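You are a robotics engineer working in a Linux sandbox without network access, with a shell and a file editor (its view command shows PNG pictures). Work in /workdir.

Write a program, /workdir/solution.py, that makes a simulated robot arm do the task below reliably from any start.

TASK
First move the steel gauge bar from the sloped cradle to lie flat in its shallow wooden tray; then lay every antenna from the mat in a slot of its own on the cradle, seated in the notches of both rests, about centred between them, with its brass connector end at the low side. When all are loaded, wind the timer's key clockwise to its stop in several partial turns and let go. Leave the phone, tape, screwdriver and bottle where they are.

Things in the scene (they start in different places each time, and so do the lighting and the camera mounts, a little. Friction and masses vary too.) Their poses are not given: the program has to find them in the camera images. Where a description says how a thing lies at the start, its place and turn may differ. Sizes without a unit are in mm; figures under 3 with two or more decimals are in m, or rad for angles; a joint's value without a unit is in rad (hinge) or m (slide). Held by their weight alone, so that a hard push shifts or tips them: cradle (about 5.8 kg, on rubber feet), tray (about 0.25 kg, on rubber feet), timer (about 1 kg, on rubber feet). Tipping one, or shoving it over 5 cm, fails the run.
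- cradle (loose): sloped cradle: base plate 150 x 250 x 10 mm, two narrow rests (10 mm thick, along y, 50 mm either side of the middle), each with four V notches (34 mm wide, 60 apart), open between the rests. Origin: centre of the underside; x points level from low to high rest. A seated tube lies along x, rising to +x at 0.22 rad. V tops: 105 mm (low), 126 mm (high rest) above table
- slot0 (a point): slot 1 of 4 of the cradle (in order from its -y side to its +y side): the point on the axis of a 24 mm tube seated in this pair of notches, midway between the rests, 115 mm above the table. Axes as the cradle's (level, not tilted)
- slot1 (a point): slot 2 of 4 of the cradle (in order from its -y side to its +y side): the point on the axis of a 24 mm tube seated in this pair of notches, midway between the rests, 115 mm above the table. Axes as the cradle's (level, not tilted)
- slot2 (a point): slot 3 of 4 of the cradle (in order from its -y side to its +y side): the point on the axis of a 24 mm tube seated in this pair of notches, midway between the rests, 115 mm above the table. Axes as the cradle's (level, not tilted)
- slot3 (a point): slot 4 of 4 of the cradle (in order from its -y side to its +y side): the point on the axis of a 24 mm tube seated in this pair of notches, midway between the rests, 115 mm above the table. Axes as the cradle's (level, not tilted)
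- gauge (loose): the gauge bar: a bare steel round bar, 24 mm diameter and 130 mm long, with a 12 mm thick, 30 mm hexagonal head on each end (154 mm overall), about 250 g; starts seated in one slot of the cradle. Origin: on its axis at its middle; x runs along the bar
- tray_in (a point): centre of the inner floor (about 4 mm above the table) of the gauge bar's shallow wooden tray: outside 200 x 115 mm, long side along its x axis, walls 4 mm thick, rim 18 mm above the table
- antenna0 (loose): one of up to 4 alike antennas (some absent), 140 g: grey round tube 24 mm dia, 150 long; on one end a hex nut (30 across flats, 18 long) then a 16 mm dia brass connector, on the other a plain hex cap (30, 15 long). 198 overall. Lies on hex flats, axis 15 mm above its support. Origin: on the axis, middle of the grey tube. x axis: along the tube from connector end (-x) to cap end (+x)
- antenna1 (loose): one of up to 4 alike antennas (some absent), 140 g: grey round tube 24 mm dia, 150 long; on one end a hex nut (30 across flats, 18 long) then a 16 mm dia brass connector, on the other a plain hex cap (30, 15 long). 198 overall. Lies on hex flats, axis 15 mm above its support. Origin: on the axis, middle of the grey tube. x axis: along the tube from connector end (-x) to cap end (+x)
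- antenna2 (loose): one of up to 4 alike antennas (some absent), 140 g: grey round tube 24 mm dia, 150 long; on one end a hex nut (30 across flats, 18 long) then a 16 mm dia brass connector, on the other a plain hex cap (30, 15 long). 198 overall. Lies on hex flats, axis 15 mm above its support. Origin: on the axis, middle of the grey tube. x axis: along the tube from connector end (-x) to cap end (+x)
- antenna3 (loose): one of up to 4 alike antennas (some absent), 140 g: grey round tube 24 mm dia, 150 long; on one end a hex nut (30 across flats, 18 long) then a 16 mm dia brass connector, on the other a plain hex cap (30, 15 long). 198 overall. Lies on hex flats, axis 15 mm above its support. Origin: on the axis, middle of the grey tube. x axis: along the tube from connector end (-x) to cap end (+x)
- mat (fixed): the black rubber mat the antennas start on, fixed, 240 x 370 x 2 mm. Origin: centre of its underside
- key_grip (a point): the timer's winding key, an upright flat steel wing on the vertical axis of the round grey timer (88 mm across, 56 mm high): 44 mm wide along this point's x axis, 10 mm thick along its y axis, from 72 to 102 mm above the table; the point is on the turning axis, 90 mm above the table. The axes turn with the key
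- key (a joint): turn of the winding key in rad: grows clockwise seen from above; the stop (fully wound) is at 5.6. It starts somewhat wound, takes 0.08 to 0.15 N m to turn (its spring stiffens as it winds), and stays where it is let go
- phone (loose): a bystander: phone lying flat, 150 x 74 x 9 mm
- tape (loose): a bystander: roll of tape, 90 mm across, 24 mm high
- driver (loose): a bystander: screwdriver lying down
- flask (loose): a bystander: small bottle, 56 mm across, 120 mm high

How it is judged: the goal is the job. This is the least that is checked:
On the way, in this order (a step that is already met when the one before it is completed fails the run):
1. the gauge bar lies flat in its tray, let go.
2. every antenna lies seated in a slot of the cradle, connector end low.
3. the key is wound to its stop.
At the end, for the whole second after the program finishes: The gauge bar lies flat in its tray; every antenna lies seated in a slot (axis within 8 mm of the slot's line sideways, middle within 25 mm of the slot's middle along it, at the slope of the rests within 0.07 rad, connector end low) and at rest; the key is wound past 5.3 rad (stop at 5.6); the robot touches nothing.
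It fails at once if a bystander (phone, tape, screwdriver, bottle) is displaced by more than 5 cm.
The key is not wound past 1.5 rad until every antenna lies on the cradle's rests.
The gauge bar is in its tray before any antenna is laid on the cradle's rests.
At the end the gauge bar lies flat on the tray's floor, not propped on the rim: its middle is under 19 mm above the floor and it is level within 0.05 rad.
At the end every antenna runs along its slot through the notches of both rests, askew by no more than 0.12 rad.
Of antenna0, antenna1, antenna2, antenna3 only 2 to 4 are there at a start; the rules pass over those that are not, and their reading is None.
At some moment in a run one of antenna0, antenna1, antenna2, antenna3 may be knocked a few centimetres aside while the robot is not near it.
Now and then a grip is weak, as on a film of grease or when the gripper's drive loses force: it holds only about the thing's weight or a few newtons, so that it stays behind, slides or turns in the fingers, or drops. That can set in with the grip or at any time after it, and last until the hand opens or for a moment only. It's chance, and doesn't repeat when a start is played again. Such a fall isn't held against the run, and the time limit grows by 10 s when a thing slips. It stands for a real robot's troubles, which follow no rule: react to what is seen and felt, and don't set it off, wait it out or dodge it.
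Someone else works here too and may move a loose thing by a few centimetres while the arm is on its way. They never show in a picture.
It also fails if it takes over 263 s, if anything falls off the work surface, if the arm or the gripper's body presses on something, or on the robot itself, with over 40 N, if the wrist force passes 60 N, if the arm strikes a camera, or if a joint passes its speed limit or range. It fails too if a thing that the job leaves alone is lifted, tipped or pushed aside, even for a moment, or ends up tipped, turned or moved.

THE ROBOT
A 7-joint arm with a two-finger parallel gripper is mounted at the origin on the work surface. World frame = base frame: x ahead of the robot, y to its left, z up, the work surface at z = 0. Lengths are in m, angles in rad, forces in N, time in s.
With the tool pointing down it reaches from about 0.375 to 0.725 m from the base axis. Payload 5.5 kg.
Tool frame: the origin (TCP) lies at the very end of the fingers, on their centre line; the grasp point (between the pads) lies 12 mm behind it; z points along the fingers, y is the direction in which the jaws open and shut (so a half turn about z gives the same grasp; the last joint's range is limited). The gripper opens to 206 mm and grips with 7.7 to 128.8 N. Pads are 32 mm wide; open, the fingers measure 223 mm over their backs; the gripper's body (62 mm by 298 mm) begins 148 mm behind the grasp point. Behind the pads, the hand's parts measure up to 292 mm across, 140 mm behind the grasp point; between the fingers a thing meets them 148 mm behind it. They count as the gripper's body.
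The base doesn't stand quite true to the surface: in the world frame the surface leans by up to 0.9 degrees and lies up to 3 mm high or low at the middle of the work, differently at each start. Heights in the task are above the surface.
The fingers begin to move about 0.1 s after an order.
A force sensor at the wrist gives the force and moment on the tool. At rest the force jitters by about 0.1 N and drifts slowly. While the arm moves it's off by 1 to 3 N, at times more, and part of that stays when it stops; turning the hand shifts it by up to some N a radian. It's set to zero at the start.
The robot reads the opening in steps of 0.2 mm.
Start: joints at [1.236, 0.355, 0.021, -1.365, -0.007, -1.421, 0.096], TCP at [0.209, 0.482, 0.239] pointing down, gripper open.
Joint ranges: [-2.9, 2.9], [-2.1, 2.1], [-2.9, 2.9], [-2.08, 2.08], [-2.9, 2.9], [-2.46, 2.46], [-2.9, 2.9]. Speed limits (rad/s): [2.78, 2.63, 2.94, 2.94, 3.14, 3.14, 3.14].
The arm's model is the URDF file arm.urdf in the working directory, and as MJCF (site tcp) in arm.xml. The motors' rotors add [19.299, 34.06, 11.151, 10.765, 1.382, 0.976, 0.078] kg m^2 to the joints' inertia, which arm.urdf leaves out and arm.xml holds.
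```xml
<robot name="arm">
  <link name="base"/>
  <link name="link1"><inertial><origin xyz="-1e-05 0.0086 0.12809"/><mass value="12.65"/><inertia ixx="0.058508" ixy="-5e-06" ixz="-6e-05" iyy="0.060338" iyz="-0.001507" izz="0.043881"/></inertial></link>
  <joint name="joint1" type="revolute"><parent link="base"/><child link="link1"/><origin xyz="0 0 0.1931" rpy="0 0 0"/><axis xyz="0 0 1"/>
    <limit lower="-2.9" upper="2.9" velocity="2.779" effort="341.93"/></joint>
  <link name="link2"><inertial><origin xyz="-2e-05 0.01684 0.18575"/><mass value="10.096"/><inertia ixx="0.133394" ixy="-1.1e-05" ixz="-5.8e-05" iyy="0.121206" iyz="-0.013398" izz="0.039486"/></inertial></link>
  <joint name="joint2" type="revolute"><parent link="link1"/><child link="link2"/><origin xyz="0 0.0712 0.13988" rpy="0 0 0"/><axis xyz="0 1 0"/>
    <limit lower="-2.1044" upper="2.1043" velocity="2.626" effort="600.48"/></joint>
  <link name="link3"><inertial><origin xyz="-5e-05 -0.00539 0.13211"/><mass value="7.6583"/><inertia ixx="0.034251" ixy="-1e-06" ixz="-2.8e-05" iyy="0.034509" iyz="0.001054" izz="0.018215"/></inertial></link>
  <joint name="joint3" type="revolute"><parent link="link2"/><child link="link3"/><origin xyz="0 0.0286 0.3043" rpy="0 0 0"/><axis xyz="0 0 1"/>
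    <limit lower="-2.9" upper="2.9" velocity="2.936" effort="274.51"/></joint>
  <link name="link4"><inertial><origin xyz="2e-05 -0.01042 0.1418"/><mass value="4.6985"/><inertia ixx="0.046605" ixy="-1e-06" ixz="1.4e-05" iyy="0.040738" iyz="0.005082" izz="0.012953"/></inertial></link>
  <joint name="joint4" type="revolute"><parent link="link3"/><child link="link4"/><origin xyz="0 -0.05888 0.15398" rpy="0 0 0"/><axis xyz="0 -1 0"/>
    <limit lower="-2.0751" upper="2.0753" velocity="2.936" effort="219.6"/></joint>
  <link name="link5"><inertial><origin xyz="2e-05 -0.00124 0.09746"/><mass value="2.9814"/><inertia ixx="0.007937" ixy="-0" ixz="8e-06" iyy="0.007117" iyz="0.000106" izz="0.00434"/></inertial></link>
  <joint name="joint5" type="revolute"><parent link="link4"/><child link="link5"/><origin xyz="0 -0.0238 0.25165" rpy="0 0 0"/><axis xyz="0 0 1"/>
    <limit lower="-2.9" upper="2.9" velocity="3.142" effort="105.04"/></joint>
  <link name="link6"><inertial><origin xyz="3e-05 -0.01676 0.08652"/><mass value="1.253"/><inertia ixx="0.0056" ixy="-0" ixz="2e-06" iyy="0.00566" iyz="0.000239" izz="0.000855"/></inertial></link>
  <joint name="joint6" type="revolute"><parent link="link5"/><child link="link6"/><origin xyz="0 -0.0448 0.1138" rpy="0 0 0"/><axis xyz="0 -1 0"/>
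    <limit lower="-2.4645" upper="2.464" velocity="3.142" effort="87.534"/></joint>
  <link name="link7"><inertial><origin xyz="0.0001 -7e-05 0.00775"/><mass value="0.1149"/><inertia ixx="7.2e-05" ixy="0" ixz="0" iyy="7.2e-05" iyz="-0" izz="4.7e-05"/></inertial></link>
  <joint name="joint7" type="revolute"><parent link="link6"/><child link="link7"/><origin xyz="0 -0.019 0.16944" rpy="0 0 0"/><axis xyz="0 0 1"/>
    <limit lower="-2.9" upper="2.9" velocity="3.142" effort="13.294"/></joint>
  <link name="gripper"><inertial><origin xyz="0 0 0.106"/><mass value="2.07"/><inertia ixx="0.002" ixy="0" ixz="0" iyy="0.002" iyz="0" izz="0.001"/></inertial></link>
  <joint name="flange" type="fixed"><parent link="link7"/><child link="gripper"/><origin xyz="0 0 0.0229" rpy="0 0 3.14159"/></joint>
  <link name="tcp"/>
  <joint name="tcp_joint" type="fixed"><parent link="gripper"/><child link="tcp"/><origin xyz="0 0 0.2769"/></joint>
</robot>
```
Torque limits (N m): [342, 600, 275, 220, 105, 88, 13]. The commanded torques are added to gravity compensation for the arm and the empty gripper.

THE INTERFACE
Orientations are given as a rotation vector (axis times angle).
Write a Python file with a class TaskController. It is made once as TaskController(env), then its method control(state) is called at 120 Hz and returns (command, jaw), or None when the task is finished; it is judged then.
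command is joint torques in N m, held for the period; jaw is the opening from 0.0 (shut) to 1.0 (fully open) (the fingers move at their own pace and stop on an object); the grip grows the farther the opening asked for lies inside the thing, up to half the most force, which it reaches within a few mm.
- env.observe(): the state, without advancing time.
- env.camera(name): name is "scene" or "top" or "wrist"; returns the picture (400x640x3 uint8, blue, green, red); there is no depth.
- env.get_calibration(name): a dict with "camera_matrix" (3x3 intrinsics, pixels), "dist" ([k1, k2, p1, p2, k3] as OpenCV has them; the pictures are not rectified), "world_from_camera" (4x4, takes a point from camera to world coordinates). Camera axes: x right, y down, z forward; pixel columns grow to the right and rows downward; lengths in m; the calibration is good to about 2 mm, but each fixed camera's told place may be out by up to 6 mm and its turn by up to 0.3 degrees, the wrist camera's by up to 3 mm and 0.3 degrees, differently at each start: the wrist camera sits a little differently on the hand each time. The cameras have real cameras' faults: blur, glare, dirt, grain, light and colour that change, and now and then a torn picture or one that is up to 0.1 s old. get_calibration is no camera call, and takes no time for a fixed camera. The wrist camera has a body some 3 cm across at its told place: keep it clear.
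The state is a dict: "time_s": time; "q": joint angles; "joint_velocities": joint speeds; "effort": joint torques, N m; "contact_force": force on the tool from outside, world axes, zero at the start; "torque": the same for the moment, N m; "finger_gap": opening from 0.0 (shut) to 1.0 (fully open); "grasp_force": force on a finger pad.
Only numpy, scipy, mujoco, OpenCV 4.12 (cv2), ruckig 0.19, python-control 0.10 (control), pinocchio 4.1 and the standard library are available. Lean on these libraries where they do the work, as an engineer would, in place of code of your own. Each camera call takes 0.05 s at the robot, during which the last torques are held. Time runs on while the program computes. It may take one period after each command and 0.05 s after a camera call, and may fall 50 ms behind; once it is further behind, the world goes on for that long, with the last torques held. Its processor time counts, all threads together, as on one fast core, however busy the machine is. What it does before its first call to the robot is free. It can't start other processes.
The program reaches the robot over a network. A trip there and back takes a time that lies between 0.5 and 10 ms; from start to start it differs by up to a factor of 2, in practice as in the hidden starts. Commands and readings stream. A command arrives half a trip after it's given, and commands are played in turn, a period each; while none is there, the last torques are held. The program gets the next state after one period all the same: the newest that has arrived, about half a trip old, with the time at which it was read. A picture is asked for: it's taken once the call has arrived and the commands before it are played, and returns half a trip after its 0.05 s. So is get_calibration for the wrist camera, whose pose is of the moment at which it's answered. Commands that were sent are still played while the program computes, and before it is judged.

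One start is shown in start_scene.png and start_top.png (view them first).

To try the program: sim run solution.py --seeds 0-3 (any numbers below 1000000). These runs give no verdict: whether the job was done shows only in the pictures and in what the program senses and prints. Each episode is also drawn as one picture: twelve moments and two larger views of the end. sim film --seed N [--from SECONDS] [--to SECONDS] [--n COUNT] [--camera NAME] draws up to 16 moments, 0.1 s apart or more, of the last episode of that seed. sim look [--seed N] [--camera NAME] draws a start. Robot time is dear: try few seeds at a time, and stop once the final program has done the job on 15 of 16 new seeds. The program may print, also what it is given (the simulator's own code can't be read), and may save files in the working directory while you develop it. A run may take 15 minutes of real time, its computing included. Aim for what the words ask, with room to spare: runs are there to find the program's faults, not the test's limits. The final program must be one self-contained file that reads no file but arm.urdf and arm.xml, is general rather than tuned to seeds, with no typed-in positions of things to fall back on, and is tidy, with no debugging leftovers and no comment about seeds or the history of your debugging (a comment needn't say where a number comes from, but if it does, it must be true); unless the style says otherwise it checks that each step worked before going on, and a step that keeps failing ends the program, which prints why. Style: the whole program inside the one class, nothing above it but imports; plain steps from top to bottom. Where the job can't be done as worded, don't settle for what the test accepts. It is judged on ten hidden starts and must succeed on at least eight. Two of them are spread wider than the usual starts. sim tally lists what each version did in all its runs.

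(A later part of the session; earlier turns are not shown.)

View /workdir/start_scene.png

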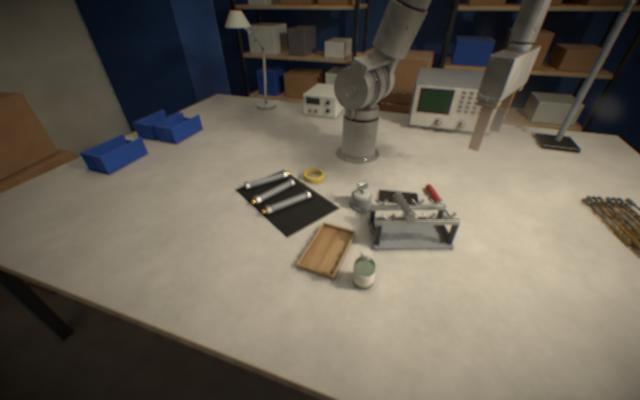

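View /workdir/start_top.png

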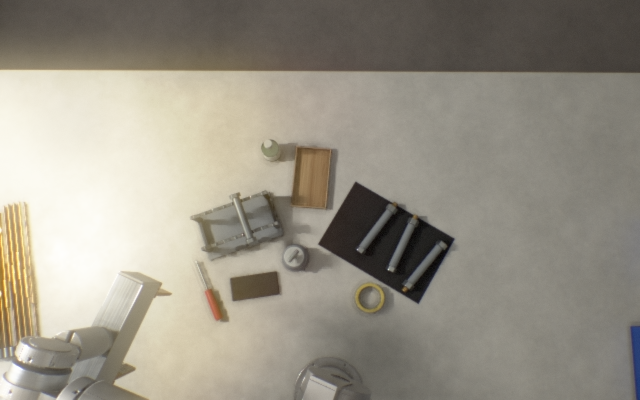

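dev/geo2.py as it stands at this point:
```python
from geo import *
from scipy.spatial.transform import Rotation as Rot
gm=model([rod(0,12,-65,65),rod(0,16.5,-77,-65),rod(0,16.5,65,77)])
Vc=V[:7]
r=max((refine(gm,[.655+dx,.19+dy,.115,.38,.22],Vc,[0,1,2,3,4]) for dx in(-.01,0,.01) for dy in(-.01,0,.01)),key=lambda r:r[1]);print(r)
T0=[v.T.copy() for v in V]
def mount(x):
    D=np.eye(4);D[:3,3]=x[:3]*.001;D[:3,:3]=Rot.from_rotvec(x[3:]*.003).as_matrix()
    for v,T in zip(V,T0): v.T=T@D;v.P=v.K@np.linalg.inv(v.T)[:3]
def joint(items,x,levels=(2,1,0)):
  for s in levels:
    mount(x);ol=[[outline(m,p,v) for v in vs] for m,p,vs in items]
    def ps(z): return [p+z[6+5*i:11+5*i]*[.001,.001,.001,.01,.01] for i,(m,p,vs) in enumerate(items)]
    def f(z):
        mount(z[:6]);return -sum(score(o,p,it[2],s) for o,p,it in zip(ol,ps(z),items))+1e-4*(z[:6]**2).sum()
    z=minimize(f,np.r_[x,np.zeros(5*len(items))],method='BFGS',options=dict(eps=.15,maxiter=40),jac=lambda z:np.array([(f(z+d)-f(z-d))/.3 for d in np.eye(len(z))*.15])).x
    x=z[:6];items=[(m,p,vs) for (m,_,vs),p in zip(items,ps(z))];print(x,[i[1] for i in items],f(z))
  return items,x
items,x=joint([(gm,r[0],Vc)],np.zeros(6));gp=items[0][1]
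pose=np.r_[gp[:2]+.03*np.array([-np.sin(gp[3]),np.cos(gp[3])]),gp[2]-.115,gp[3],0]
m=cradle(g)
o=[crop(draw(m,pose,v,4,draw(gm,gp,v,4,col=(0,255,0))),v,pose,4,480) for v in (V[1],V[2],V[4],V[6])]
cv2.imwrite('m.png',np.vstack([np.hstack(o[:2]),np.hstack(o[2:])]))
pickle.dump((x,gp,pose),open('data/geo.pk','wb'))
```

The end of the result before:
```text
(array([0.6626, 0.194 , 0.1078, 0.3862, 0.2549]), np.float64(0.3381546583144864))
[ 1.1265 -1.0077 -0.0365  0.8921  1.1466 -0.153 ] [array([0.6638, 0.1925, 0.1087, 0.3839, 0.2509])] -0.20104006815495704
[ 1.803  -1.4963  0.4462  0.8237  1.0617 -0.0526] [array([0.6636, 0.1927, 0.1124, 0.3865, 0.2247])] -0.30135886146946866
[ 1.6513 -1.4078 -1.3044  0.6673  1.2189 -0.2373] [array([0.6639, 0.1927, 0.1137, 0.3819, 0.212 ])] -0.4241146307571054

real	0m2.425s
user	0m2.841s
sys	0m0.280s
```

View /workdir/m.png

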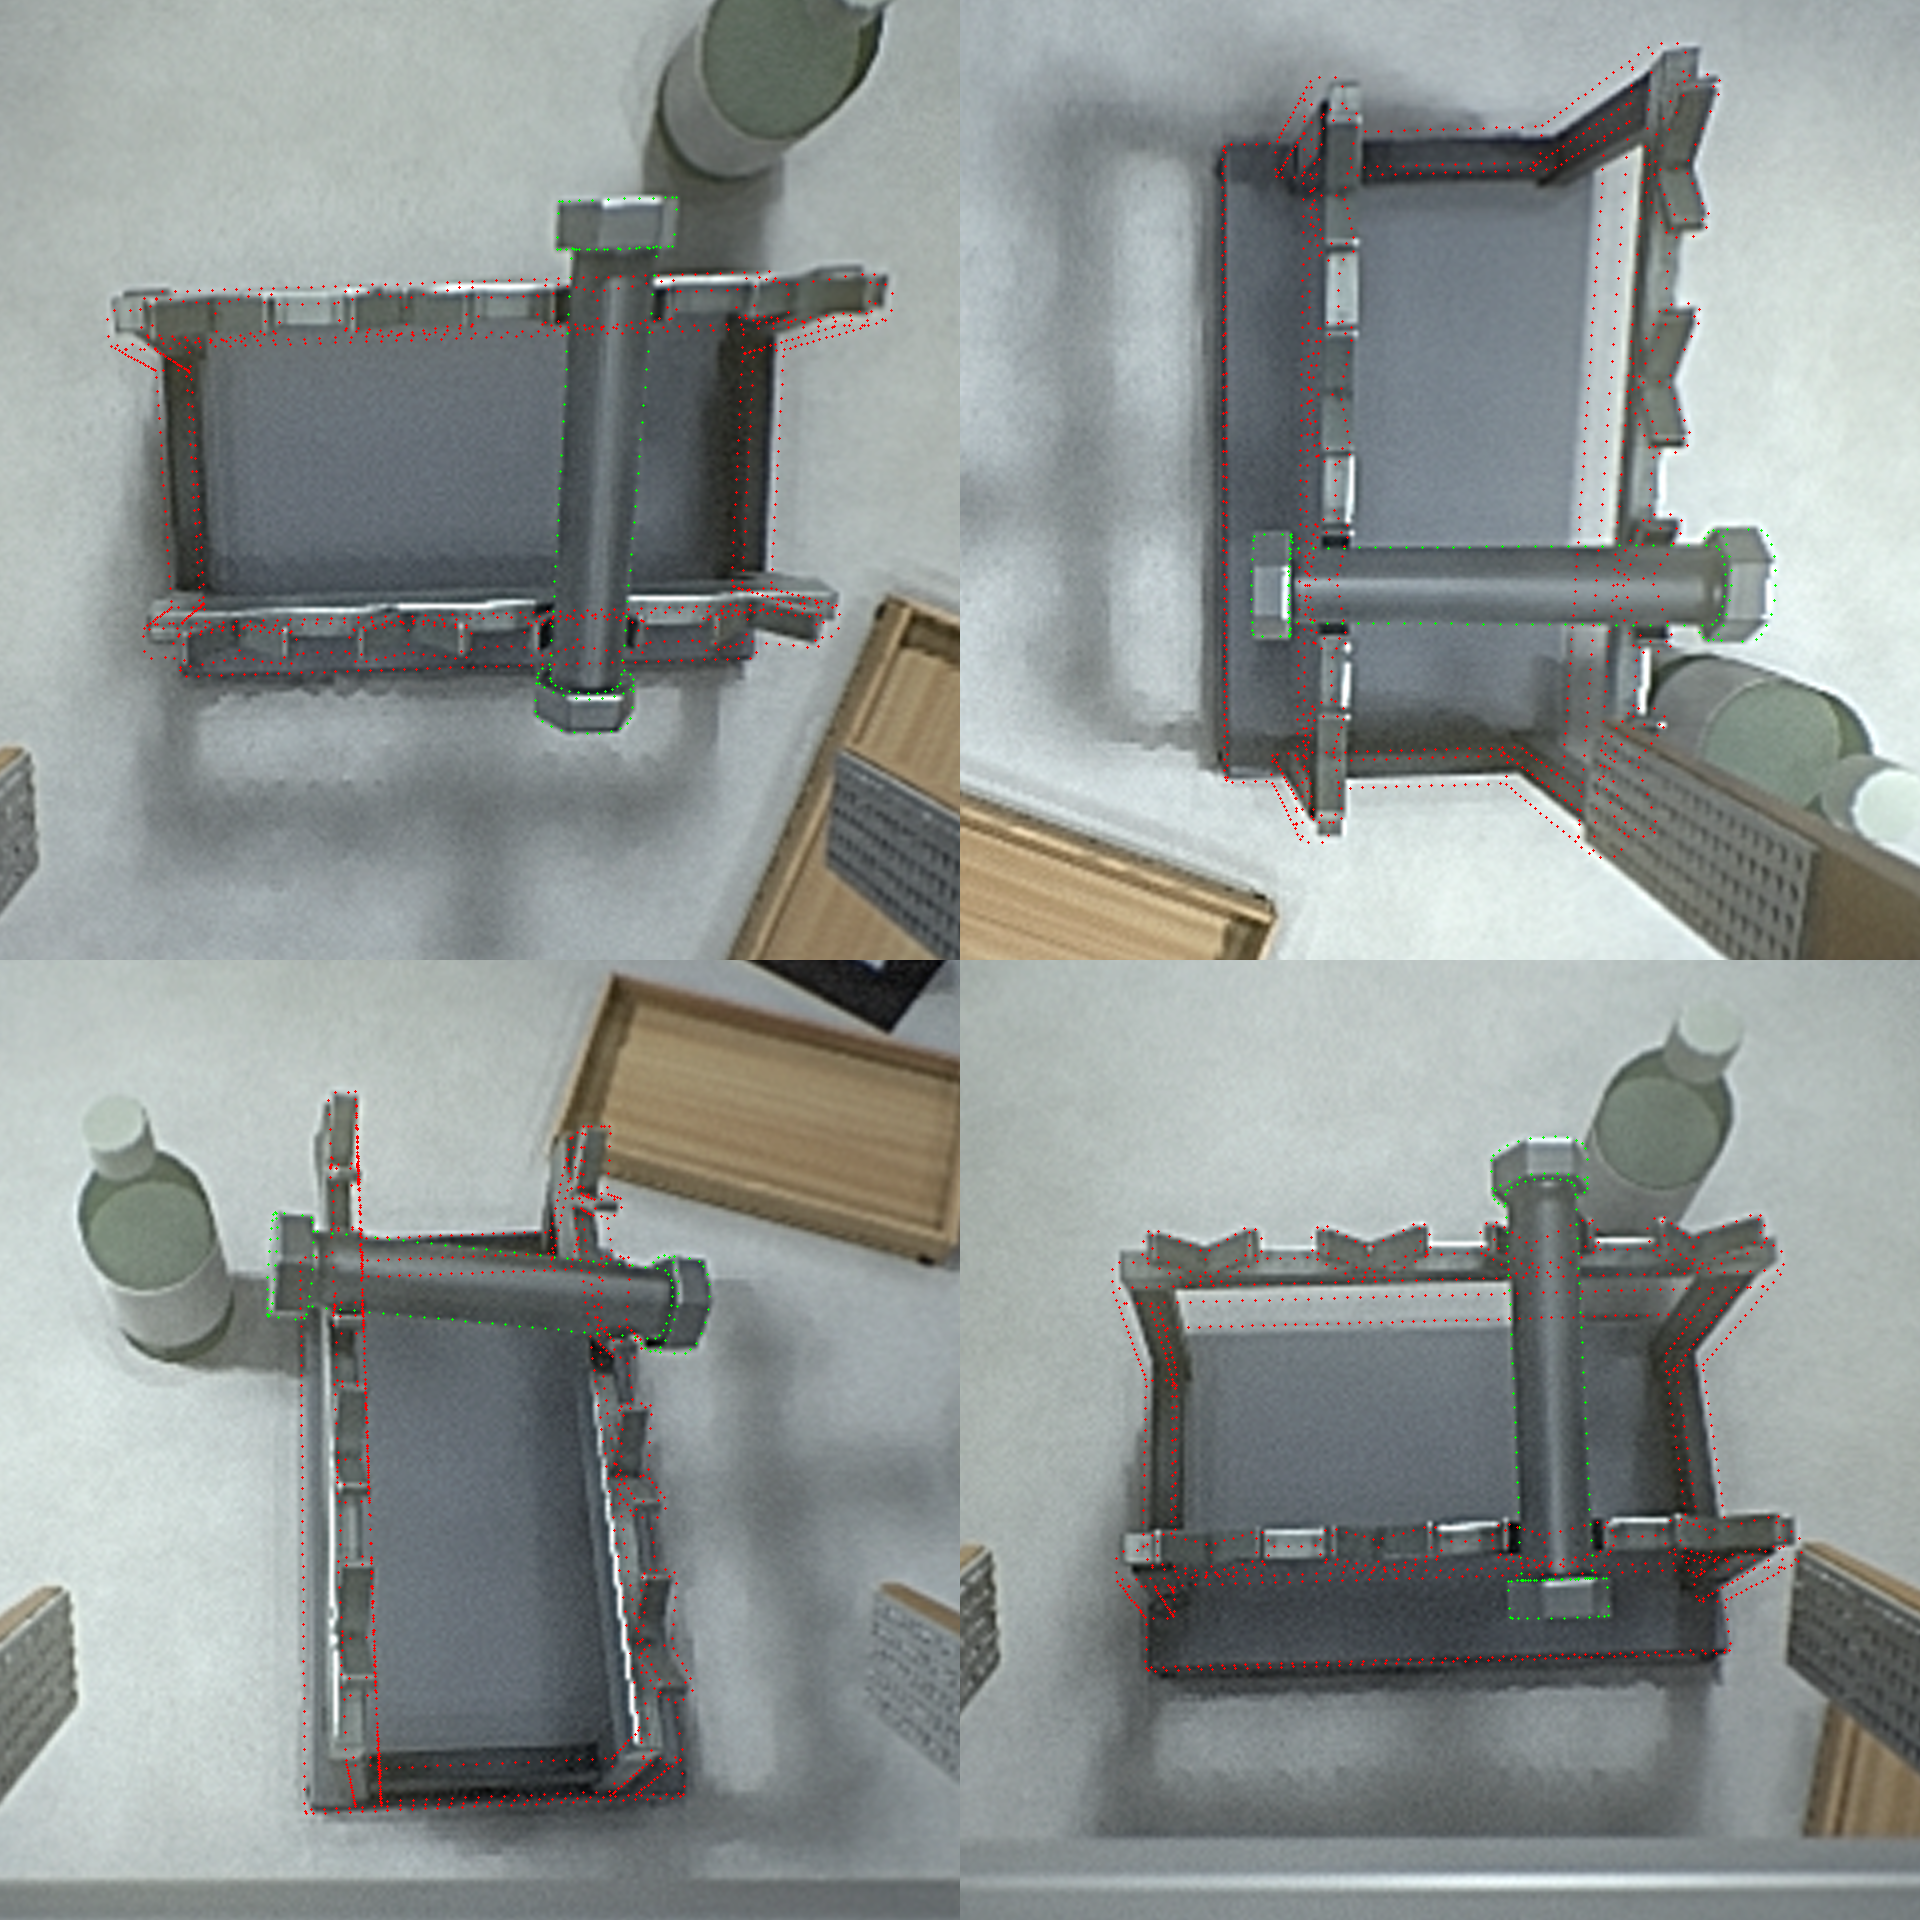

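```bash
cd /workdir; cat > dev/geo3.py <<'E'
from geo2 import *
def cradle(g):
    P=[box((-75,75),(-125,125),(g['z0'],g['z0']+10))]
    Rm=frame([0,0,0,0,.22])[:3,:3]
    for x in(-g['X'],g['X']):
        tilt=lambda p:p@Rm.T+[0,0,115]
        c=tilt(np.array([x,0,-g['bc']]))+[g['bx'],0,0]
        P.append(c+box((-g['bw'],g['bw']),(-g['L'],g['L']),(-g['bh'],g['bh'])))
        for s in(-1,1):
            P.append(box((c[0]-g['pw'],c[0]+g['pw']),(s*g['py0'],s*g['py1']),(10,c[2]-g['bh'])))
            for y in(-90,-30,30,90):
                t=g['vt'];W=g['W']
                P.append(tilt(np.array([(x+dx,y+s*a,b) for dx in(-5,5) for a,b in((0,-17),(W,W-17),(W+t,W-17-t),(t,-17-t))],float)))
    for s in(-1,1): P.append(box((-41,50),(s*g['ry0'],s*g['ry1']),(10,g['rz'])))
    return model(P)
g=dict(z0=0,X=50,L=121,bc=25,bx=0,bw=5,bh=4,pw=5,py0=109,py1=121,vt=3,W=17,ry0=109,ry1=121,rz=22)
def tune(build,g,pose,Vc,x,n=3):
  for it in range(n):
    for k in g:
        r=[]
        for d in np.arange(-3,4,1.):
            h=dict(g);h[k]+=d
            try: m=build(h)
            except Exception: continue
            if h[k]<1 and k not in('z0','bx'):continue
            r.append((score([outline(m,pose,v) for v in Vc],pose,Vc,0),h[k]))
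        g[k]=float(max(r)[1])
    m=build(g);pose,s=refine(m,pose,Vc,[0,1,2,3],(0,));print(g,pose,s)
  return m,pose
Vc=V[:8]
m=cradle(g);items,x=joint([(gm,gp,V[:7]),(m,pose,Vc)],x,(1,0));pose=items[1][1]
m,pose=tune(cradle,g,pose,Vc,x,2)
items,x=joint([(gm,gp,V[:7]),(m,pose,Vc)],x,(0,));pose=items[1][1]
for v in Vc: print(refine(m,pose,[v],[0,1,2,3],(1,0)))
o=[crop(draw(m,pose,v,4),v,pose,4,480) for v in (V[1],V[2],V[4],V[6])]
cv2.imwrite('m.png',np.vstack([np.hstack(o[:2]),np.hstack(o[2:])]))
def timer(g): return model([rod(2,g['R0'],0,g['h0']),rod(2,g['R1'],g['h0'],g['h1']),rod(2,g['R2'],g['h1'],g['h1']+1),box((-22,22),(-5,5),(72,102))])
g=dict(R0=44,h0=10,R1=39,h1=55,R2=31);Vt=[V[i] for i in(2,4,7,8,9,10)];m=timer(g)
tp=max((refine(m,[.41+dx,.12,0,a,0],Vt,[0,1,2,3]) for dx in(-.01,0,.01) for a in(-.3,.3)),key=lambda r:r[1])[0]
m,tp=tune(timer,g,tp,Vt,x)
o=[crop(draw(m,tp,v,6),v,tp,6,300) for v in Vt]
cv2.imwrite('m2.png',np.vstack([np.hstack(o[:3]),np.hstack(o[3:])]))
pickle.dump((x,gp,pose),open('data/geo.pk','wb'))
# fingers
Ttc=np.linalg.inv(w[0][3])@V[0].T
v=NS(**vars(V[1]));v.T=Ttc;v.P=v.K@np.linalg.inv(Ttc)[:3]
fm=model([box((-16,16),(s*103,s*111.5),(-50,0)) for s in(-1,1)])
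cv2.imwrite('m3.png',draw(fm,np.zeros(5),v,5)[950:1480,600:2900])
E
time python dev/geo3.py
```

View /workdir/m.png

View /workdir/m2.png

View /workdir/m3.png

```text
(array([0.6626, 0.194 , 0.1078, 0.3862, 0.2549]), np.float64(0.3381546583144864))
[ 1.1265 -1.0077 -0.0365  0.8921  1.1466 -0.153 ] [array([0.6638, 0.1925, 0.1087, 0.3839, 0.2509])] -0.20104006815495704
[ 1.803  -1.4963  0.4462  0.8237  1.0617 -0.0526] [array([0.6636, 0.1927, 0.1124, 0.3865, 0.2247])] -0.30135886146946866
[ 1.6513 -1.4078 -1.3044  0.6673  1.2189 -0.2373] [array([0.6639, 0.1927, 0.1137, 0.3819, 0.212 ])] -0.4241146307571054
[ 1.6459 -1.342  -1.4794  0.646   1.2398 -0.1932] [array([0.6638, 0.1927, 0.1136, 0.3818, 0.2118]), array([ 0.6524,  0.2204, -0.0014,  0.3821,  0.0021])] -0.6280837603451187
[ 1.6107 -1.3927 -1.4717  0.6543  1.1797 -0.1476] [array([0.664 , 0.1927, 0.1136, 0.3817, 0.2113]), array([ 0.6525,  0.2204, -0.0014,  0.3823,  0.0012])] -0.7916958374981158
{'z0': 3.0, 'X': 50.0, 'L': 124.0, 'bc': 26.0, 'bx': 0.0, 'bw': 5.0, 'bh': 4.0, 'pw': 5.0, 'py0': 106.0, 'py1': 121.0, 'vt': 1.0, 'W': 16.0, 'ry0': 108.0, 'ry1': 121.0, 'rz': 22.0} [ 0.6525  0.2201 -0.0016  0.3834  0.0012] 0.3644545749247007
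{'z0': 4.0, 'X': 50.0, 'L': 124.0, 'bc': 26.0, 'bx': 0.0, 'bw': 5.0, 'bh': 4.0, 'pw': 5.0, 'py0': 106.0, 'py1': 121.0, 'vt': 1.0, 'W': 16.0, 'ry0': 109.0, 'ry1': 121.0, 'rz': 22.0} [ 0.6525  0.2201 -0.0016  0.3834  0.0012] 0.3655212854915342
[ 1.5932 -1.3889 -1.4617  0.6462  1.154  -0.1522] [array([0.6639, 0.1927, 0.1137, 0.3818, 0.212 ]), array([ 0.6525,  0.2201, -0.0016,  0.3834,  0.0011])] -0.8154949172838156
(array([ 0.6531,  0.2199, -0.0018,  0.3831,  0.0011]), np.float64(0.3805586524171763))
(array([ 0.6522,  0.2199, -0.001 ,  0.3862,  0.0011]), np.float64(0.3653771497403414))
(array([ 0.6532,  0.2204, -0.0038,  0.382 ,  0.0011]), np.float64(0.3701366816512958))
(array([ 0.6523,  0.2202, -0.0001,  0.3855,  0.0011]), np.float64(0.37468602857152333))
(array([0.6526, 0.2213, 0.0007, 0.3829, 0.0011]), np.float64(0.3478671065489843))
(array([ 0.6524,  0.2198, -0.0014,  0.3842,  0.0011]), np.float64(0.3992954392588196))
(array([ 0.6537,  0.2196, -0.0046,  0.3823,  0.0011]), np.float64(0.3618577386503037))
(array([ 0.6523,  0.2212, -0.0006,  0.3789,  0.0011]), np.float64(0.39967050932400244))
{'R0': 44.0, 'h0': 13.0, 'R1': 37.0, 'h1': 56.0, 'R2': 31.0} [ 0.4065  0.111   0.0007 -0.3063  0.    ] 0.49824642743870573
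{'R0': 44.0, 'h0': 11.0, 'R1': 37.0, 'h1': 56.0, 'R2': 31.0} [ 0.4066  0.1111  0.001  -0.3112  0.    ] 0.502058481110222
{'R0': 44.0, 'h0': 11.0, 'R1': 37.0, 'h1': 56.0, 'R2': 31.0} [ 0.4066  0.1112  0.0011 -0.3169  0.    ] 0.5023099381401298

real	0m18.135s
user	0m18.343s
sys	0m0.559s
```

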